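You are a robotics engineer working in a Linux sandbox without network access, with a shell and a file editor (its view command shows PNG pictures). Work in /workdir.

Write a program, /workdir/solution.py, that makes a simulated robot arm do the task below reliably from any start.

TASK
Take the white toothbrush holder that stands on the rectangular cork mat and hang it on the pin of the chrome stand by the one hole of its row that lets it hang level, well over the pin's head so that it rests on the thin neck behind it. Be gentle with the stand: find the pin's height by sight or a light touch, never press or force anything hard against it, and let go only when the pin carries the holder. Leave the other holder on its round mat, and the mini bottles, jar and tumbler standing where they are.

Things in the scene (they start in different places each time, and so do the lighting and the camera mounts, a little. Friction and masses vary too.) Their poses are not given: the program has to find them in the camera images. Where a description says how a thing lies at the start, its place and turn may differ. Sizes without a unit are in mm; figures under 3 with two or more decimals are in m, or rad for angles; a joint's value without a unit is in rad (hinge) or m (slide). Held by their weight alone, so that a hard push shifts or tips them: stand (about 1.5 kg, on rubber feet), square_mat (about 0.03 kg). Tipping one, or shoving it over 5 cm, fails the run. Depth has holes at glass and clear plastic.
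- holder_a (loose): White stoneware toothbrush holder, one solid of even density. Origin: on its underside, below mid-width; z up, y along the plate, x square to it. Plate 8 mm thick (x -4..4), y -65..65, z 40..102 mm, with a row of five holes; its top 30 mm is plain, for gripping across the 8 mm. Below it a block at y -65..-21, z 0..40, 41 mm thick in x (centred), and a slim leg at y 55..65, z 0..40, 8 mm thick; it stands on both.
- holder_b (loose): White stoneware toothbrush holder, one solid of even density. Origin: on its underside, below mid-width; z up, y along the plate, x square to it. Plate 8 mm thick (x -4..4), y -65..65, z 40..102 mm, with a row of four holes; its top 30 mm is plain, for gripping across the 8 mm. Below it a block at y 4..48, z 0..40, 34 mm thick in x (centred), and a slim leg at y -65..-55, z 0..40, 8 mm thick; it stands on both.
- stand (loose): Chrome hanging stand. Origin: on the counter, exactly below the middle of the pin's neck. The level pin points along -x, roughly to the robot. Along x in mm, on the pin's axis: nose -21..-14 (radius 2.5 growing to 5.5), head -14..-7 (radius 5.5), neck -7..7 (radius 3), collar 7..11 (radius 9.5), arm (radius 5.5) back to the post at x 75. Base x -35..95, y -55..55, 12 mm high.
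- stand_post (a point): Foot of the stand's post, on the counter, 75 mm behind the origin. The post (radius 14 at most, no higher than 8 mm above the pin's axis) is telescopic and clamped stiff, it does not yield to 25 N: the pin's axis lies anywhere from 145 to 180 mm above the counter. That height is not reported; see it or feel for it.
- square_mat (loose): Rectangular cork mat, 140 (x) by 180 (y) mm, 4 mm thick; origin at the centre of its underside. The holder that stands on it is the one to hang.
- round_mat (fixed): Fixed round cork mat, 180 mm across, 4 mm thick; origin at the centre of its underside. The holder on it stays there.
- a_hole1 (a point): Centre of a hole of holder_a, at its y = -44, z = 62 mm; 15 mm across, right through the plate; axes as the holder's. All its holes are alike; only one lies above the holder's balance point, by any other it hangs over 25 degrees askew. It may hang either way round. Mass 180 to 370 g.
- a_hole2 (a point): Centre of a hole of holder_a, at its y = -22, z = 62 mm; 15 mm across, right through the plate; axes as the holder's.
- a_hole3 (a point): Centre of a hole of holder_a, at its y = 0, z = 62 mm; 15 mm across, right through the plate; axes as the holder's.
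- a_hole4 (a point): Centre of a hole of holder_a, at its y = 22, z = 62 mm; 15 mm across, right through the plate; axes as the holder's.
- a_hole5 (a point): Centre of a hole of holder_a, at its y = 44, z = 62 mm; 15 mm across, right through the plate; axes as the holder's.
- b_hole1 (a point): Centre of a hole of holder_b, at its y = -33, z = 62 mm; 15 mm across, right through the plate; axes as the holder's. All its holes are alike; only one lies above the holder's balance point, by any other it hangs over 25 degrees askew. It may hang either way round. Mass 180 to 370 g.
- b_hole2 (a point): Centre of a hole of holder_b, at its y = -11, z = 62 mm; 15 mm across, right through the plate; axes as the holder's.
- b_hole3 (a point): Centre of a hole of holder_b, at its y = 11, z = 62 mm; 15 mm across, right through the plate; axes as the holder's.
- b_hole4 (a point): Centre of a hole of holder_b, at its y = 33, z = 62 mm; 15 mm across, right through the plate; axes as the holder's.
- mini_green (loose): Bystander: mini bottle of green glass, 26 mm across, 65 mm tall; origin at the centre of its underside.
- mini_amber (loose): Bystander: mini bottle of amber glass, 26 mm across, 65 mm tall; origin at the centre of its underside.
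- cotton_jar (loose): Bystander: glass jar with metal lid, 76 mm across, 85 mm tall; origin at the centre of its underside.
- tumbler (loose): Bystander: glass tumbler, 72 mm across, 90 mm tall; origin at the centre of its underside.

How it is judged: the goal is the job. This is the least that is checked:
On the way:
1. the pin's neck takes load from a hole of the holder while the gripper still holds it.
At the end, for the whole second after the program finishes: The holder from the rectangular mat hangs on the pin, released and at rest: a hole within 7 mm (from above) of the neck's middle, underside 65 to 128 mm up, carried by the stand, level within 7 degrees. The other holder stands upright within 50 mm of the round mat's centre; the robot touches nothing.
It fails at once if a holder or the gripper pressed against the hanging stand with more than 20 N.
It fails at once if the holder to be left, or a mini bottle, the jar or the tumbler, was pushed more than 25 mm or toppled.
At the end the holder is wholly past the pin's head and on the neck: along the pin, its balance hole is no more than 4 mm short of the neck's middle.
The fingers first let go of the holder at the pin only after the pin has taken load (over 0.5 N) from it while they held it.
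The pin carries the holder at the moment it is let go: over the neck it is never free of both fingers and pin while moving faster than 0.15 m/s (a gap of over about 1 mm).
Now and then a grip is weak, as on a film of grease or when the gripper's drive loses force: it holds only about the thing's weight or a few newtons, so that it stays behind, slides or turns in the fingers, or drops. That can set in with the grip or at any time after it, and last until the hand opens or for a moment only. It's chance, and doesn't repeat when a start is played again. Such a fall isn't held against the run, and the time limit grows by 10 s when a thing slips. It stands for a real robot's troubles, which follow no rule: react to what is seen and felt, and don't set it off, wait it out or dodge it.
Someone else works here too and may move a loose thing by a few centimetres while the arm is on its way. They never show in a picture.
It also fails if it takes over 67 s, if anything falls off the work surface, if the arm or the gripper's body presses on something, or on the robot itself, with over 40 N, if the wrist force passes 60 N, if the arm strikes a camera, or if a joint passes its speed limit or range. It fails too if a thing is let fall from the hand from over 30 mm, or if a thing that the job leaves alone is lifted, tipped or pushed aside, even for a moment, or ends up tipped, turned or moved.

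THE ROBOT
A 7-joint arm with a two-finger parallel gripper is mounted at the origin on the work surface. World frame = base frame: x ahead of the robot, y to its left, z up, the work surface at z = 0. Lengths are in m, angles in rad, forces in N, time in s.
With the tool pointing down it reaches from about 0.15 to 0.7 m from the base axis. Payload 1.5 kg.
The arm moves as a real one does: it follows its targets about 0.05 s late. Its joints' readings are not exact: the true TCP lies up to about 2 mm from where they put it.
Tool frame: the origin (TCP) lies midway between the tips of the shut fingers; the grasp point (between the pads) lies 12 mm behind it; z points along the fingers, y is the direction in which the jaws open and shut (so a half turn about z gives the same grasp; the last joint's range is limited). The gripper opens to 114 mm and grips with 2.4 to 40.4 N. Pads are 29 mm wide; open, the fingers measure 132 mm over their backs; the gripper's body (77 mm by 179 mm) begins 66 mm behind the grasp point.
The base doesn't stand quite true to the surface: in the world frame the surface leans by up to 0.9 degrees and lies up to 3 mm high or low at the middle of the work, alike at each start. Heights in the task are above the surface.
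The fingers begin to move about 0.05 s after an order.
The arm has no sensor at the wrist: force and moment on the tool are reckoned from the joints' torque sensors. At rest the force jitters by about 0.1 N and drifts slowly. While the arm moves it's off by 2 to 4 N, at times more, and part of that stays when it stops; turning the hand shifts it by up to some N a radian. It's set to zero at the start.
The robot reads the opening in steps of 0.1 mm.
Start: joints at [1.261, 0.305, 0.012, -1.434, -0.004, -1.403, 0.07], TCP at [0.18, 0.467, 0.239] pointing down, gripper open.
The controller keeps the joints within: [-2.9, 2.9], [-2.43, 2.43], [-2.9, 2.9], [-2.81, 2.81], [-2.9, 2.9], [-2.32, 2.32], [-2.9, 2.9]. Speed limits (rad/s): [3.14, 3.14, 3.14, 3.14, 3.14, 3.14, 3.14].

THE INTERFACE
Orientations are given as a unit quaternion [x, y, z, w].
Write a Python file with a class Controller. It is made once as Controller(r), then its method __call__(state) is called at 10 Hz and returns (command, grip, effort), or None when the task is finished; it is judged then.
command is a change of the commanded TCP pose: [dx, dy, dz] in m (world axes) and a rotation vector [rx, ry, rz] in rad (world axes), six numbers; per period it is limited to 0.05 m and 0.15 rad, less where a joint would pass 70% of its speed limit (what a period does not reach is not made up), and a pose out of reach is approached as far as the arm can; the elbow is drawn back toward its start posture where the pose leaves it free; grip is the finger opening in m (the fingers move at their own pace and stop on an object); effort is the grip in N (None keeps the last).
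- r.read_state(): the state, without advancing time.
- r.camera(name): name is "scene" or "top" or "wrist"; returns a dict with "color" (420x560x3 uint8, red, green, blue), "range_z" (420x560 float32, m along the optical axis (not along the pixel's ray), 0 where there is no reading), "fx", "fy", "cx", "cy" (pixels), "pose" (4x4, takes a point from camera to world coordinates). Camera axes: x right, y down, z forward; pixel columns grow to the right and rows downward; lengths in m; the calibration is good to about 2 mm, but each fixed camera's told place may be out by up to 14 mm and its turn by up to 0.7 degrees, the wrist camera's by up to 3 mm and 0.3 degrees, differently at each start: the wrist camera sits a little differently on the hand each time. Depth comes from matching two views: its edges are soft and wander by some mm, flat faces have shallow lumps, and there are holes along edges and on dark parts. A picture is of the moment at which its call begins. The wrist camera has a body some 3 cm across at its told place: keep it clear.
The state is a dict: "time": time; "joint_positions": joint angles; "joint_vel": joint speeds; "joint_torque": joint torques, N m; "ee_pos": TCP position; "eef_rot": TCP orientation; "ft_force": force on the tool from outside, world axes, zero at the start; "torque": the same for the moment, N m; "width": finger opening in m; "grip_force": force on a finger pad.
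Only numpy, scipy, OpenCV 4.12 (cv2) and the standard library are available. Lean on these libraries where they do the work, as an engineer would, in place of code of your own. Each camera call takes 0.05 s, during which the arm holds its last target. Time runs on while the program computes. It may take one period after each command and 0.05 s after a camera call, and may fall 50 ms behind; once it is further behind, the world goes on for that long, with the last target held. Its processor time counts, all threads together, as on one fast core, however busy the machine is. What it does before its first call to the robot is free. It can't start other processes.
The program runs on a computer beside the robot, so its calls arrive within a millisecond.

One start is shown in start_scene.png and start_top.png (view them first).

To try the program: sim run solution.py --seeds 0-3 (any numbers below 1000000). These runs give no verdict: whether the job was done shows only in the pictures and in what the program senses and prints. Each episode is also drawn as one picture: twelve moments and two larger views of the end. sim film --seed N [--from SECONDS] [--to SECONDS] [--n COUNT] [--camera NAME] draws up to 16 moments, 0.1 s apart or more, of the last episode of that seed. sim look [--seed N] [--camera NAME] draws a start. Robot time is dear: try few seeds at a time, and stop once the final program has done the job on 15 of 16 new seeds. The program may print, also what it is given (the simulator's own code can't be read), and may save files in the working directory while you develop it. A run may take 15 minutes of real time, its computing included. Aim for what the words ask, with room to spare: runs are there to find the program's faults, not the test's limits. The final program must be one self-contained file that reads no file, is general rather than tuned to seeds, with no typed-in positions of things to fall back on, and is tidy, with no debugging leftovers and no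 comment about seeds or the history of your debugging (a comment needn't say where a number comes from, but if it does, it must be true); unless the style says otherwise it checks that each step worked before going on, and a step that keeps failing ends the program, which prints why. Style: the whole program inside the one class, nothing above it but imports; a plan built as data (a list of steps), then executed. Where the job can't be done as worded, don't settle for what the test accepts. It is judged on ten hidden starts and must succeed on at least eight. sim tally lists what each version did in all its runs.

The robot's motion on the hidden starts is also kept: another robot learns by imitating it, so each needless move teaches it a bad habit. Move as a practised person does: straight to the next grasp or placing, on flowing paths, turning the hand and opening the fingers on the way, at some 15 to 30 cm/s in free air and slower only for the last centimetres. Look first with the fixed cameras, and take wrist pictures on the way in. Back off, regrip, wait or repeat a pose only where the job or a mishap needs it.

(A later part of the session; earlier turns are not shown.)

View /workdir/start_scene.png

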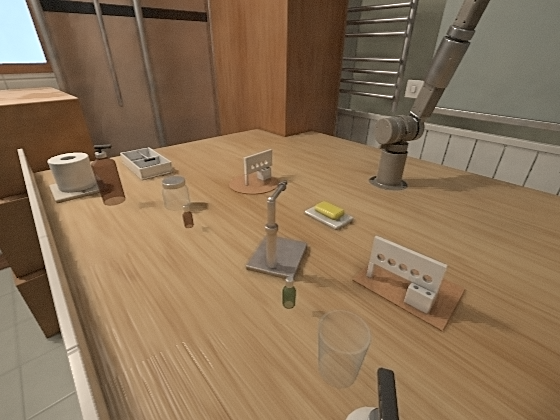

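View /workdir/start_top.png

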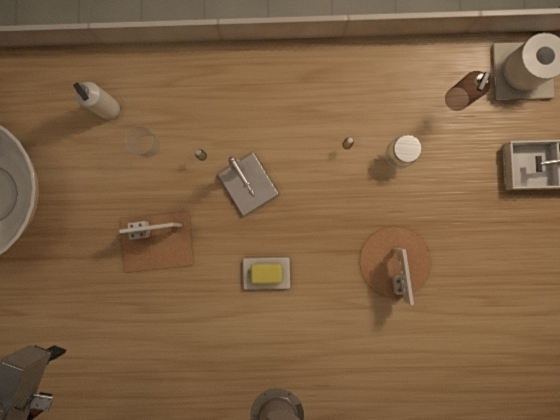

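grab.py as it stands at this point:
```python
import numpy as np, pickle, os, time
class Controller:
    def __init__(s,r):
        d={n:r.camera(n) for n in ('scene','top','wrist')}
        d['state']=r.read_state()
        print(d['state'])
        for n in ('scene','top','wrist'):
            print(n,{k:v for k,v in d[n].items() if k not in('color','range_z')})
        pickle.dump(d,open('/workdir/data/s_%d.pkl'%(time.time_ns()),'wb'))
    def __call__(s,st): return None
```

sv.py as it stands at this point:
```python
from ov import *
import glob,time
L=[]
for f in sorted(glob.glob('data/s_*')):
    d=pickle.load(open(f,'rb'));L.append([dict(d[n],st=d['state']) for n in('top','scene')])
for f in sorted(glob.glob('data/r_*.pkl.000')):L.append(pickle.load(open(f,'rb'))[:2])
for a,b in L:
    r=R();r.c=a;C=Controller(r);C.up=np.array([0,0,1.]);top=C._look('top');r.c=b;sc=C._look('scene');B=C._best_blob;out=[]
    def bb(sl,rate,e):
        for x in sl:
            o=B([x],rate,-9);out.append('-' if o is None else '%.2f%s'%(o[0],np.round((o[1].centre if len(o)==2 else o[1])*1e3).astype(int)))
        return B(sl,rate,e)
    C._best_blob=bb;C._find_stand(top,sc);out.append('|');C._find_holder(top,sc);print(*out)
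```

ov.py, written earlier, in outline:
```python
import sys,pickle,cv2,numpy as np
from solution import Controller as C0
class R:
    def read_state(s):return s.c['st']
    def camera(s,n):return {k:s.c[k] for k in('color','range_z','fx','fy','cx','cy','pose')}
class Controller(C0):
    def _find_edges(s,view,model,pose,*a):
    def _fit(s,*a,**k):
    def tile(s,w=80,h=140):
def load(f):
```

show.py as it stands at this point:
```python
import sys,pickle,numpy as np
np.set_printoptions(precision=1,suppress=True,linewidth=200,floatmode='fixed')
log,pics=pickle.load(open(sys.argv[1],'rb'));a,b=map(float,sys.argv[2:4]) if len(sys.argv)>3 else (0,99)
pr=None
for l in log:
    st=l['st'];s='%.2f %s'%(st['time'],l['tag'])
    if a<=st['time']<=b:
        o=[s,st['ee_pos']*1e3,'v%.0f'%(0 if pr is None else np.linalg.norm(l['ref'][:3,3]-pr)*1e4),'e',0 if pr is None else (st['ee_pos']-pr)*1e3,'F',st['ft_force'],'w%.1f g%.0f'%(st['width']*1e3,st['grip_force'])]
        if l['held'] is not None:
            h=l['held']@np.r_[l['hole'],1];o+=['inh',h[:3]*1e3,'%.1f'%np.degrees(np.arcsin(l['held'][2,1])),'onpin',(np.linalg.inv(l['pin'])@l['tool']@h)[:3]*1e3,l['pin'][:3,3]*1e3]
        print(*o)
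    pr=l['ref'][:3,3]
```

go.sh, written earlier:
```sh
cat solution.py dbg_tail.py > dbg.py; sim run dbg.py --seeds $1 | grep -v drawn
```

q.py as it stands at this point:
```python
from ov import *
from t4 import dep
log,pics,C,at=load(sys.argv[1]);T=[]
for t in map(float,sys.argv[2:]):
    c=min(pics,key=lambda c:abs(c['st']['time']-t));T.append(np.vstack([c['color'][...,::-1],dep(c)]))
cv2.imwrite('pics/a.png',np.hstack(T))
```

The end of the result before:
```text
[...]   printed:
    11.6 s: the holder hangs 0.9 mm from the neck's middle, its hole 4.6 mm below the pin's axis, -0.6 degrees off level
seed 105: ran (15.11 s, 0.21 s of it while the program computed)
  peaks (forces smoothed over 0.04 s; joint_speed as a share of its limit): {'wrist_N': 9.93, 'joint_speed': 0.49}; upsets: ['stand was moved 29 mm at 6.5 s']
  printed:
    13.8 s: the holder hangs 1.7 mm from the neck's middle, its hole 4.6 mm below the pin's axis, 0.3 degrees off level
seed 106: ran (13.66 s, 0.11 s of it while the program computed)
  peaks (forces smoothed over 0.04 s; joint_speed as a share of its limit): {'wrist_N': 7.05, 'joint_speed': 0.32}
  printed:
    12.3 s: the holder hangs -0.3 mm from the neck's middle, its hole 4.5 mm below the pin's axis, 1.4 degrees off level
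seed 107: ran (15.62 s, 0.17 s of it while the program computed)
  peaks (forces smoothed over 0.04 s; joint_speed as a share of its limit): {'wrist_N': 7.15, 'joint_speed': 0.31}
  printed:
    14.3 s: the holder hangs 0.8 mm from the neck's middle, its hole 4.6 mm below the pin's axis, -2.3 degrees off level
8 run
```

```bash
cd /workdir; sim run solution.py --seeds 108-115 | grep -v drawn; python3 - <<'E'
import glob,cv2,numpy as np,os
T=[]
for s in range(100,116):
    f=max(glob.glob(f'pics/film*_{s}.png'),key=os.path.getmtime);im=cv2.imread(f)[675:]
    im=cv2.resize(im,(640,240),interpolation=cv2.INTER_AREA);cv2.putText(im,str(s),(5,35),0,.6,(255,255,255),2);T.append(im)
T+=[T[0]*0]*2
cv2.imwrite('pics/a.png',np.vstack([np.hstack(T[i:i+3]) for i in range(0,18,3)]))
E
```

View /workdir/pics/a.png

```text
seed 108: ran (12.36 s, 0.21 s of it while the program computed)
  peaks (forces smoothed over 0.04 s; joint_speed as a share of its limit): {'wrist_N': 8.41, 'joint_speed': 0.47}; upsets: ['stand was moved 27 mm at 5.1 s']
  printed:
    11.0 s: the holder hangs -0.9 mm from the neck's middle, its hole 4.5 mm below the pin's axis, 0.5 degrees off level
seed 109: ran (15.37 s, 0.12 s of it while the program computed)
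  peaks (forces smoothed over 0.04 s; joint_speed as a share of its limit): {'wrist_N': 7.18, 'joint_speed': 0.36}
  printed:
    14.0 s: the holder hangs 0.6 mm from the neck's middle, its hole 4.7 mm below the pin's axis, -2.3 degrees off level
seed 110: ran (13.2 s, 0.15 s of it while the program computed)
  peaks (forces smoothed over 0.04 s; joint_speed as a share of its limit): {'wrist_N': 7.84, 'joint_speed': 0.36}
  printed:
    11.8 s: the holder hangs -0.7 mm from the neck's middle, its hole 4.3 mm below the pin's axis, 0.2 degrees off level
seed 111: ran (12.36 s, 0.16 s of it while the program computed)
  peaks (forces smoothed over 0.04 s; joint_speed as a share of its limit): {'wrist_N': 6.48, 'joint_speed': 0.35}
  printed:
    11.0 s: the holder hangs -0.4 mm from the neck's middle, its hole 4.4 mm below the pin's axis, 0.0 degrees off level
seed 112: ran (13.82 s, 0.17 s of it while the program computed)
  peaks (forces smoothed over 0.04 s; joint_speed as a share of its limit): {'wrist_N': 7.24, 'joint_speed': 0.31}
  printed:
    12.5 s: the holder hangs -0.4 mm from the neck's middle, its hole 4.6 mm below the pin's axis, -0.1 degrees off level
seed 113: ran (15.31 s, 0.16 s of it while the program computed)
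  peaks (forces smoothed over 0.04 s; joint_speed as a share of its limit): {'wrist_N': 7.57, 'joint_speed': 0.35}
  printed:
    14.0 s: the holder hangs 0.1 mm from the neck's middle, its hole 4.6 mm below the pin's axis, -0.1 degrees off level
seed 114: ran (11.69 s, 0.14 s of it while the program computed)
  peaks (forces smoothed over 0.04 s; joint_speed as a share of its limit): {'wrist_N': 8.4, 'joint_speed': 0.43}
  printed:
    10.3 s: the holder hangs -0.2 mm from the neck's middle, its hole 4.6 mm below the pin's axis, -0.3 degrees off level
seed 115: ran (12.98 s, 0.18 s of it while the program computed)
  peaks (forces smoothed over 0.04 s; joint_speed as a share of its limit): {'wrist_N': 13.89, 'joint_speed': 0.49}
  printed:
    11.6 s: the holder hangs 0.7 mm from the neck's middle, its hole 4.5 mm below the pin's axis, -0.4 degrees off level
8 run
```

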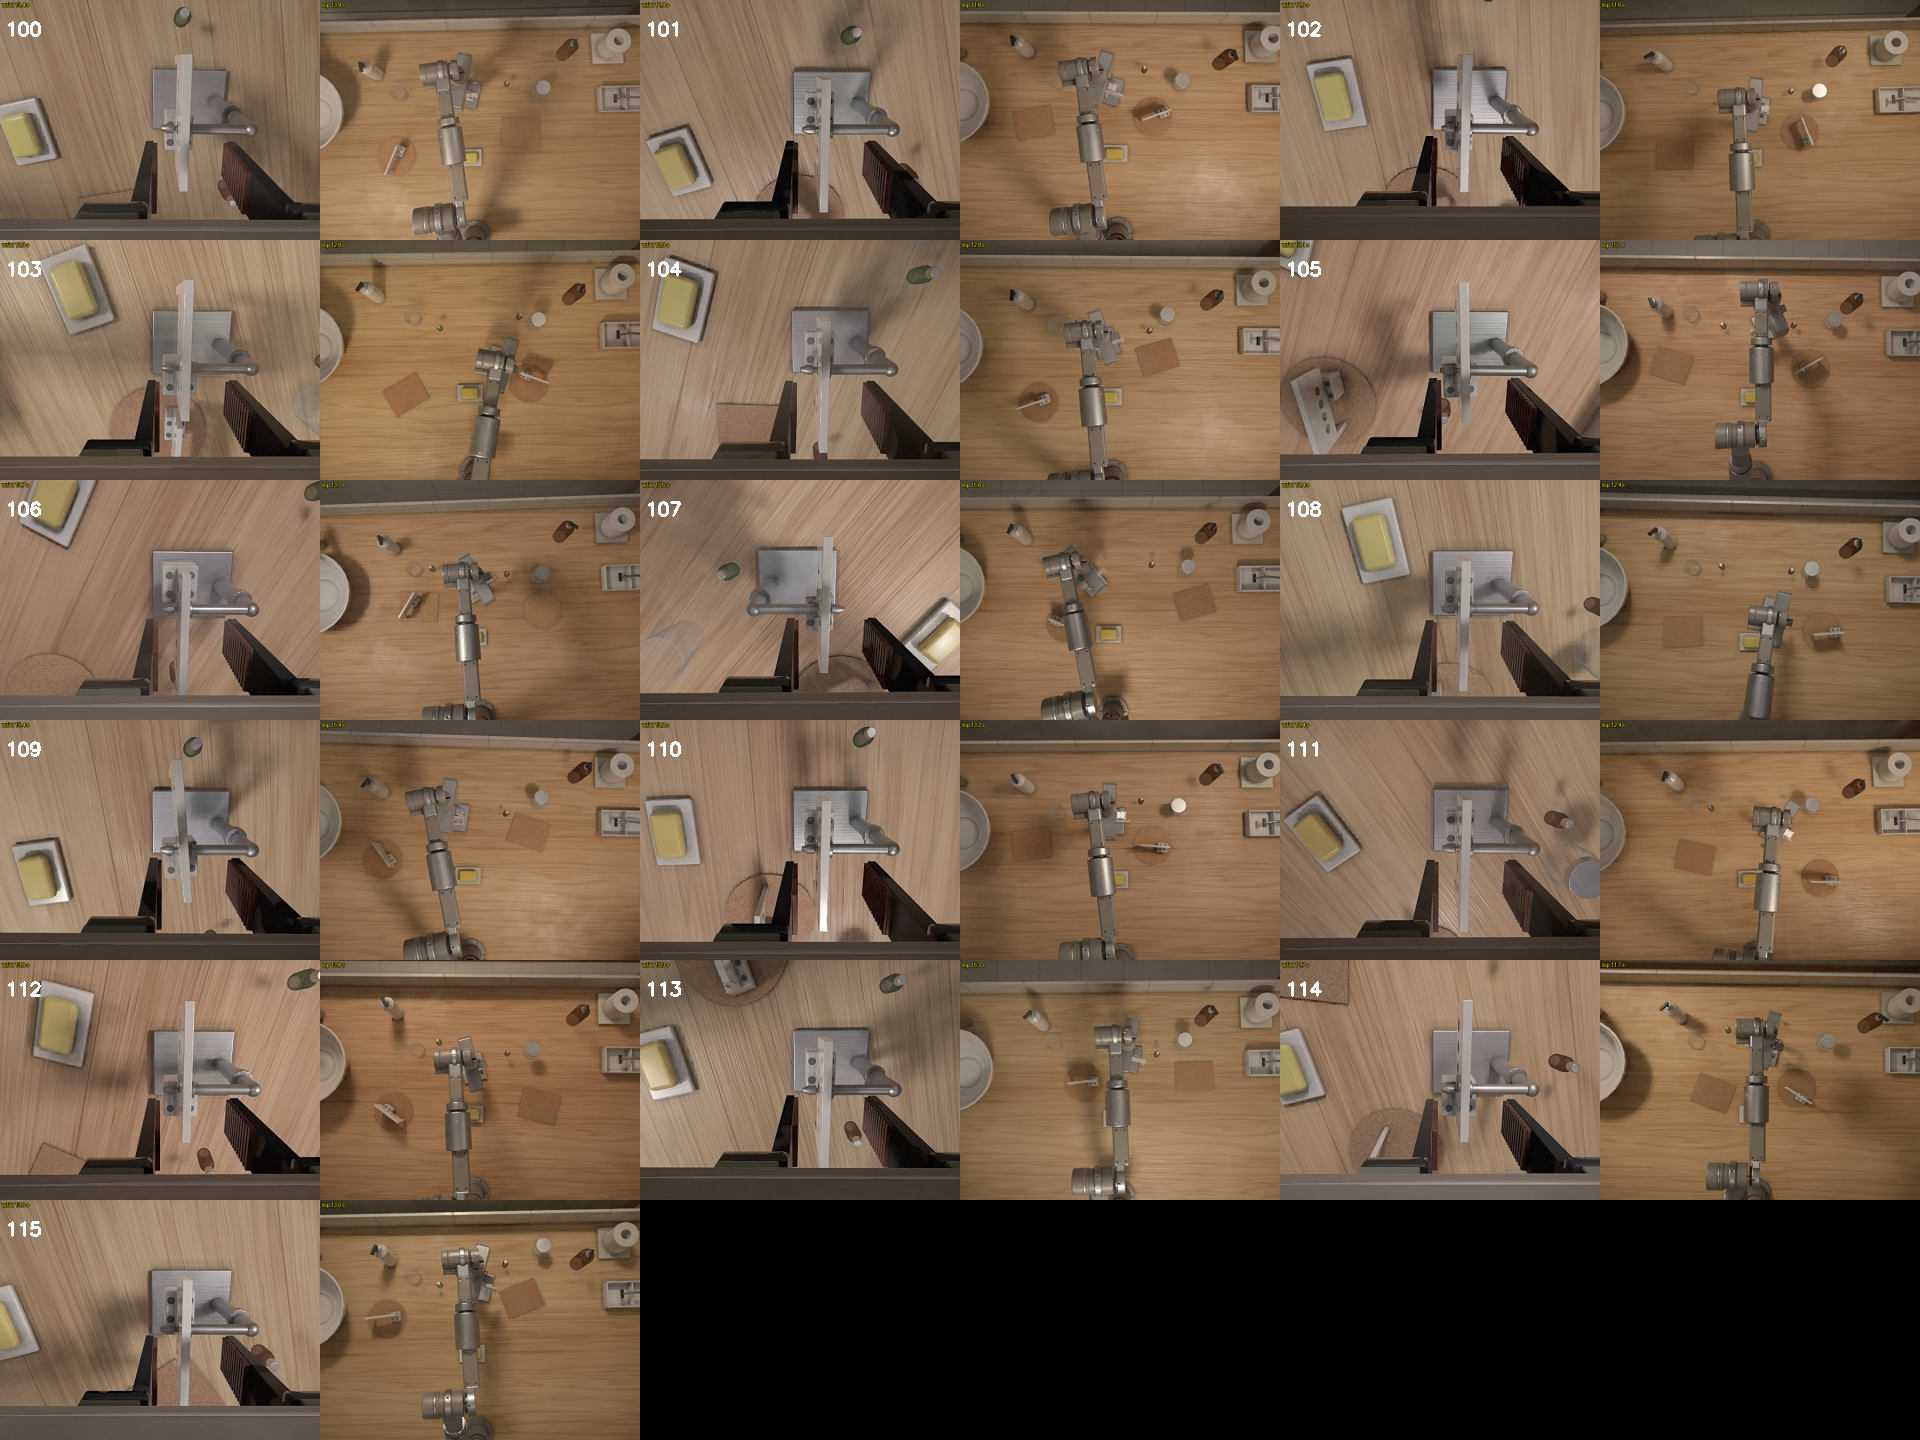

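```bash
cd /workdir; sed -i '/print(/d;/for n in (.scene.,.top.,.wrist.):$/d' grab.py; mkdir -p old; mv data/s_* old/; sim run grab.py --seeds 106 >/dev/null; python3 sv.py | head -1; cat > q4.py <<'E'
from ov import *
import glob
d=pickle.load(open(glob.glob('data/s_*')[0],'rb'));r=R();r.c=dict(d['top'],st=d['state']);C=Controller(r);top=C._look('top');im=top.color[...,::-1].copy()
for b in C._bars(top,top.valid&(top.height>.055),3):
    print(b.centre,b.length,b.width,b.top)
    if b.top<.115 and b.length>.09:
        for sh,y,col in((C._rectangle(C.MAT_SIZE),np.arange(0,np.pi,.07),(255,0,0)),(C._circle(.09),[0],(0,255,0))):
            o=C._match_outline(top,sh,b.centre,.004,y);print(o)
            for u in C._project(top,C._raised(top.plane,sh[0]@C._pose(rotvec=(0,0,o[2]))[:2,:2].T+o[1],.004)):cv2.circle(im,tuple(np.rint(u).astype(int).tolist()),0,col)
cv2.imwrite('pics/a.png',cv2.resize(np.hstack([im,d['scene']['color'][...,::-1]]),None,fx=1.7,fy=1.7))
E
python3 q4.py; sh go.sh 115 | tee out.txt; python3 show.py $(grep -o 'data/r_.*pkl' out.txt) 5 12 | cut -c1-175
```

View /workdir/pics/a.png

```text
1.62[602  -5] 1.62[602  -7] 1.64[602  -6] | 0.18[520 309] 0.22[519 307] 0.22[512 305]
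[ 0.64 -0.31] 0.06730917893141009 0.061419734024939554 0.08451412352839466
[ 0.61 -0.01] 0.0955042722849434 0.022667801126513287 0.14459123122611994
[0.52 0.31] 0.12756312816953128 0.020132070922912138 0.09883405002871509
(np.float32(0.574165), array([0.47, 0.25]), np.float64(1.54))
(np.float32(0.39145812), array([0.5 , 0.25]), 0)
[0.5 0.6] 0.16783368674049443 0.03879789743884643 0.12064879941860195
[ 0.47 -0.32] 0.12602105923481305 0.014556997844955344 0.09222706067481991
(np.float32(0.51637447), array([ 0.41, -0.33]), np.float64(2.8000000000000003))
(np.float32(0.35343018), array([ 0.48, -0.31]), 0)
[0.2  0.48] 0.15784775423837763 0.13443565222161957 0.4169475707701778
[ 0.05 -0.02] 0.09602746249384131 0.0649527078679196 0.2240511182240581
seed 115: ran (14.39 s, 0.24 s of it while the program computed)
  peaks (forces smoothed over 0.04 s; joint_speed as a share of its limit): {'wrist_N': 22.39, 'joint_speed': 0.49}
  printed:
    13.0 s: the holder hangs -4.0 mm from the neck's middle, its hole 4.5 mm below the pin's axis, 1.1 degrees off level
    /workdir/data/r_21167039670.pkl
1 run
5.04 reach [ 609.0 -207.9   86.8] v19 e [3.6 2.0 0.2] F [ 1.2 -2.1  0.5] w50.0 g0
5.14 grip [ 608.0 -208.3   84.5] v0 e [ 2.6  1.6 -0.1] F [ 1.7 -2.2 -0.2] w50.0 g0
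5.24 grip [ 606.5 -208.4   83.2] v0 e [ 1.2  1.5 -1.5] F [ 0.6 -1.0  0.7] w47.5 g0
5.34 grip [ 607.1 -208.9   82.5] v0 e [ 1.8  0.9 -2.1] F [ 1.7  0.5 -0.9] w37.7 g0
5.44 grip [ 606.6 -209.0   81.7] v0 e [ 1.3  0.8 -2.9] F [ 1.4 -0.3  0.1] w26.6 g0
5.54 grip [ 606.2 -209.1   81.0] v0 e [ 0.9  0.8 -3.6] F [ 1.0 -1.5  0.2] w15.4 g0
5.64 carry [ 605.4 -209.1   81.0] v50 e [ 0.0  0.8 -3.6] F [ 0.4 -1.1  0.0] w7.9 g40 inh [-0.2  0.6 18.4] -0.5 onpin [  19.9 -196.0  -93.4] [639.3 -15.7 158.4]
5.84 carry [ 605.6 -208.1   83.0] v100 e [ 0.3  1.8 -6.7] F [ 1.5 -0.3 -4.0] w7.9 g40 inh [-0.2  0.7 18.4] -0.5 onpin [  19.9 -194.9  -91.5] [639.3 -15.7 158.4]
5.99 carry [ 604.3 -208.2   90.8] v150 e [-0.6  1.5 -8.8] F [ 0.1 -0.4 -2.8] w7.9 g40 inh [-0.3  0.7 18.4] -0.4 onpin [  18.7 -195.3  -83.6] [639.3 -15.7 158.4]
6.14 carry [ 605.8 -208.6  105.1] v200 e [ 2.0  0.0 -9.4] F [ 4.4 -0.8 -5.6] w7.9 g40 inh [-0.3  0.7 18.4] -0.4 onpin [  20.4 -195.1  -69.3] [639.3 -15.7 158.4]
6.29 carry [ 603.9 -207.1  122.9] v238 e [  3.5  -1.8 -11.0] F [ 3.4 -1.0 -4.6] w7.9 g40 inh [-0.3  0.7 18.4] -0.4 onpin [  18.2 -194.0  -51.5] [639.3 -15.7 158.4]
6.39 carry [ 597.3 -204.3  144.0] v196 e [  4.6  -7.0 -10.9] F [ 1.1 -1.2 -4.5] w7.9 g40 inh [-0.3  0.7 18.4] -0.4 onpin [  11.1 -192.8  -30.4] [639.3 -15.7 158.4]
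6.49 carry [ 590.6 -196.6  164.7] v188 e [  8.3 -10.2  -2.8] F [ 0.4 -2.6 -1.1] w7.9 g40 inh [-0.3  0.7 18.4] -0.4 onpin [   2.8 -187.1   -9.7] [639.3 -15.7 158.4]
6.59 carry [ 580.1 -183.1  174.7] v224 e [ 9.9 -9.6  1.1] F [ 1.2 -0.3 -2.1] w7.9 g40 inh [-0.3  0.7 18.4] -0.4 onpin [ -11.0 -176.8    0.1] [639.3 -15.7 158.4]
6.69 carry [ 565.2 -167.8  177.7] v259 e [ 10.1 -10.9   2.9] F [ 1.5 -1.8 -3.0] w7.9 g40 inh [-0.3  0.7 18.4] -0.4 onpin [ -29.5 -166.1    3.0] [639.3 -15.7 158.4]
6.79 carry [ 550.0 -149.4  178.2] v259 e [  9.0 -14.2   3.3] F [-0.3 -2.4 -2.7] w7.9 g40 inh [-0.3  0.7 18.4] -0.4 onpin [ -49.1 -152.6    3.4] [639.3 -15.7 158.4]
6.89 carry [ 537.9 -125.2  178.5] v259 e [  5.7 -14.4   3.3] F [ 0.0 -1.0 -1.3] w7.9 g40 inh [-0.3  0.7 18.4] -0.4 onpin [ -67.3 -132.6    3.4] [639.3 -15.7 158.4]
6.99 carry [533.0 -99.4 179.0] v248 e [  3.0 -14.5   3.5] F [-1.2 -1.7 -3.0] w7.9 g40 inh [-0.3  0.7 18.4] -0.4 onpin [ -79.0 -109.2    3.6] [639.3 -15.7 158.4]
7.09 carry [534.3 -72.5 179.3] v247 e [  1.1 -12.2   3.5] F [-0.9 -0.7 -3.2] w7.9 g40 inh [-0.1  0.6 18.4] -0.6 onpin [-91.4 -83.9  10.6] [645.7 -16.4 151.4]
7.24 carry [538.7 -53.5 179.1] v253 e [ -4.0 -15.8   6.2] F [ 0.8 -4.8 -1.1] w7.9 g40 inh [-0.2  0.6 18.4] -0.6 onpin [-92.2 -64.6  10.3] [645.6 -16.4 151.3]
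7.39 carry [549.0 -29.8 177.2] v225 e [ -4.3 -15.0   5.7] F [-0.2 -2.4 -2.7] w7.9 g40 inh [-0.1  0.6 18.4] -0.7 onpin [-88.5 -38.9   8.0] [645.5 -16.5 151.3]
7.54 carry [559.9  -6.0 175.7] v144 e [-8.1 -8.3  4.9] F [-2.6 -1.6 -1.9] w7.9 g40 inh [-0.0  0.6 18.5] -0.7 onpin [-84.4 -12.8   6.2] [645.3 -16.6 151.3]
7.69 carry [572.8   5.8 174.1] v154 e [-9.4  4.7  3.8] F [-4.8  2.0 -3.1] w7.9 g40 inh [ 0.1  0.6 18.5] -0.8 onpin [-75.2   2.8   4.4] [645.3 -16.6 151.3]
7.84 carry [586.3  -1.1 173.3] v103 e [-10.8   2.1   3.3] F [-5.4  0.9 -3.1] w7.9 g40 inh [ 0.1  0.6 18.5] -0.8 onpin [-60.5  -0.1   3.6] [645.2 -16.7 151.3]
7.99 carry [598.2  -4.7 172.3] v69 e [-8.7  1.4  2.4] F [-4.7  0.1 -1.5] w7.9 g40 inh [-0.0  0.6 18.5] -0.8 onpin [-48.1  -0.7   2.5] [645.2 -16.7 151.3]
8.14 carry [607.4  -6.6 171.4] v2 e [-6.1  1.4  1.6] F [-3.3  0.2 -2.1] w7.9 g40 inh [-0.1  0.6 18.4] -0.7 onpin [-38.5  -0.1   1.6] [645.0 -16.6 151.4]
8.29 thread [613.2  -6.9 170.1] v39 e [-0.5  1.2  0.3] F [ 1.6 -0.9 -0.4] w7.9 g40 inh [-0.1  0.6 18.4] -0.7 onpin [-32.7   1.1   0.3] [645.0 -16.6 151.4]
8.39 thread [616.3  -7.2 169.4] v41 e [-1.1  2.0 -0.4] F [-0.4  0.6 -2.7] w7.9 g40 inh [-0.3  0.5 18.3] -0.5 onpin [-29.6   1.4  -0.3] [645.1 -16.5 151.5]
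8.54 thread [618.6  -9.0 169.7] v41 e [-2.8  1.1 -0.1] F [-2.3 -0.5 -2.8] w7.9 g40 inh [-0.3  0.6 18.3] -0.4 onpin [-27.1   0.3  -0.0] [645.1 -16.6 151.5]
8.69 thread [624.5 -10.4 169.6] v39 e [-0.8  0.7 -0.1] F [ 0.1 -0.9 -1.8] w7.9 g40 inh [-0.2  0.5 18.3] -0.5 onpin [-20.7   0.5  -0.2] [645.0 -16.5 151.5]
8.84 thread [627.8 -11.6 169.3] v41 e [-1.2  0.5 -0.5] F [ 0.6  0.5 -2.9] w7.9 g40 inh [-0.2  0.5 18.4] -0.5 onpin [-17.4   0.1  -0.6] [645.1 -16.5 151.5]
8.99 thread [633.4 -12.1 169.4] v40 e [ 0.5  1.1 -0.5] F [ 0.0 -0.1 -1.8] w7.9 g40 inh [-0.2  0.5 18.4] -0.5 onpin [-11.7   1.2  -0.5] [645.1 -16.5 151.5]
9.14 thread [634.7 -13.2 169.5] v40 e [-2.1  0.9 -0.4] F [ 0.3  0.8 -2.0] w7.9 g40 inh [-0.1  0.6 18.5] -0.7 onpin [-10.3   0.4  -0.5] [645.1 -16.5 151.5]
9.29 thread [640.8 -14.8 169.6] v20 e [ 0.1  0.5 -0.4] F [-0.7 -0.4 -1.9] w7.9 g40 inh [-0.1  0.6 18.5] -0.7 onpin [-4.0  0.5 -0.4] [645.1 -16.5 151.5]
9.44 thread [643.1 -14.9 169.3] v20 e [ 0.5  0.8 -0.7] F [-0.6 -0.5 -2.6] w7.9 g40 inh [-0.1  0.6 18.5] -0.7 onpin [-1.7  0.9 -0.7] [645.1 -16.5 151.5]
9.59 seat [644.6 -15.8 169.6] v15 e [ 0.1  0.5 -0.5] F [ 1.1  0.6 -3.9] w7.9 g40 inh [-0.1  0.5 18.5] -0.6 onpin [-0.0  0.4 -0.4] [645.1 -16.5 151.5]
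9.74 seat [645.7 -16.0 169.2] v15 e [1.1 0.3 0.7] F [-0.0  0.1 -3.3] w7.9 g40 inh [-0.2  0.5 18.4] -0.5 onpin [ 1.0  0.5 -0.8] [645.1 -16.5 151.5]
9.89 seat [647.5 -16.0 168.9] v5 e [2.9 0.2 2.0] F [-0.1 -1.6 -2.8] w7.9 g40 inh [-0.2  0.5 18.4] -0.6 onpin [ 2.9  0.9 -1.0] [645.1 -16.5 151.5]
10.04 seat [646.7 -15.9 167.2] v5 e [2.1 0.3 0.7] F [ 1.5 -0.1 -2.7] w7.9 g40 inh [-0.1  0.5 18.5] -0.6 onpin [ 2.1  0.8 -2.8] [645.1 -16.5 151.5]
10.19 seat [646.1 -16.0 166.0] v5 e [ 1.5  0.3 -0.0] F [ 1.5  0.8 -1.7] w7.9 g41 inh [-0.2  0.5 18.4] -0.6 onpin [ 1.4  0.5 -4.0] [645.1 -16.5 151.5]
10.34 seat [646.1 -16.0 165.8] v5 e [1.5 0.2 0.3] F [1.3 0.9 1.4] w7.9 g42 inh [-0.3  0.5 18.4] -0.5 onpin [ 1.4  0.5 -4.1] [645.1 -16.5 151.5]
10.49 release [646.1 -16.0 165.6] v0 e [1.5 0.2 0.6] F [0.1 1.4 4.9] w7.9 g44 inh [-0.2  0.5 18.4] -0.6 onpin [ 1.5  0.5 -4.3] [645.1 -16.5 151.5]
10.64 release [645.1 -15.7 165.6] v0 e [0.5 0.5 0.6] F [-1.4  2.2  8.0] w10.3 g4 inh [-0.2  0.5 18.4] -0.6 onpin [ 0.4  0.5 -4.3] [645.1 -16.5 151.5]
10.74 release [640.9 -14.6 165.5] v0 e [-3.7  1.6  0.5] F [-8.8  1.9 11.9] w20.0 g6 inh [-0.2  0.5 18.4] -0.6 onpin [-4.2  0.5 -4.4] [645.1 -16.5 151.5]
10.84 release [637.7 -13.7 166.3] v50 e [-6.9  2.5  1.4] F [-13.2   3.6  16.7] w31.0 g8 inh [-0.2  0.5 18.4] -0.6 onpin [-7.7  0.5 -3.6] [645.1 -16.5 151.5]
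10.94 release [638.1 -13.9 169.2] v100 e [-6.4  2.4 -0.7] F [-10.8   1.9  15.7] w42.3 g7 inh [-0.2  0.5 18.4] -0.6 onpin [-7.1  0.5 -0.7] [645.1 -16.5 151.5]
11.04 release [648.4 -15.0 171.9] v138 e [ 3.9  1.3 -8.0] F [ 9.4 -0.1 -3.2] w49.0 g0 inh [-0.2  0.5 18.4] -0.6 onpin [3.6 2.1 2.0] [645.1 -16.5 151.5]
11.14 release [644.0 -16.6 182.1] v108 e [ -0.5  -0.0 -11.6] F [ 1.2  1.0 -0.1] w49.9 g0 inh [-0.2  0.5 18.4] -0.6 onpin [-0.6 -0.4 12.2] [645.1 -16.5 151.5]
11.24 release [643.1 -17.0 193.7] v84 e [ -1.4  -0.4 -10.8] F [ 0.6  0.3 -0.6] w50.0 g0 inh [-0.2  0.5 18.4] -0.6 onpin [-1.4 -1.0 23.8] [645.1 -16.5 151.5]
11.34 release [645.7 -16.8 204.5] v65 e [ 1.3 -0.0 -8.4] F [-0.1 -1.0  0.5] w50.0 g0 inh [-0.2  0.5 18.4] -0.6 onpin [ 1.2  0.1 34.6] [645.1 -16.5 151.5]
11.44 release [645.4 -16.8 213.5] v6 e [ 1.0  0.1 -5.8] F [-0.8 -0.1 -0.4] w50.0 g0 inh [-0.2  0.5 18.4] -0.6 onpin [ 1.0  0.1 43.7] [645.1 -16.5 151.5]
11.54 inspect [644.9 -16.9 218.6] v0 e [ 0.6 -0.1 -1.4] F [ 1.5 -0.1  0.6] w50.0 g0 inh [-0.2  0.5 18.4] -0.6 onpin [ 0.6 -0.1 48.7] [645.1 -16.5 151.5]
11.69 inspect [645.0 -16.5 218.9] v0 e [ 0.7  0.3 -1.1] F [ 0.5 -0.3  0.6] w50.0 g0 inh [-0.2  0.5 18.4] -0.6 onpin [ 0.6  0.4 49.0] [645.1 -16.5 151.5]
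11.84 inspect [645.1 -16.6 219.4] v0 e [ 0.8  0.3 -0.5] F [ 0.3 -0.1  0.5] w50.0 g0 inh [-0.2  0.5 18.4] -0.6 onpin [ 0.7  0.4 49.5] [645.1 -16.5 151.5]
11.99 inspect [645.2 -16.6 219.9] v0 e [ 0.9  0.2 -0.1] F [-0.7 -0.4  0.9] w50.0 g0 inh [-0.2  0.5 18.4] -0.6 onpin [ 0.8  0.4 50.0] [645.1 -16.5 151.5]
```

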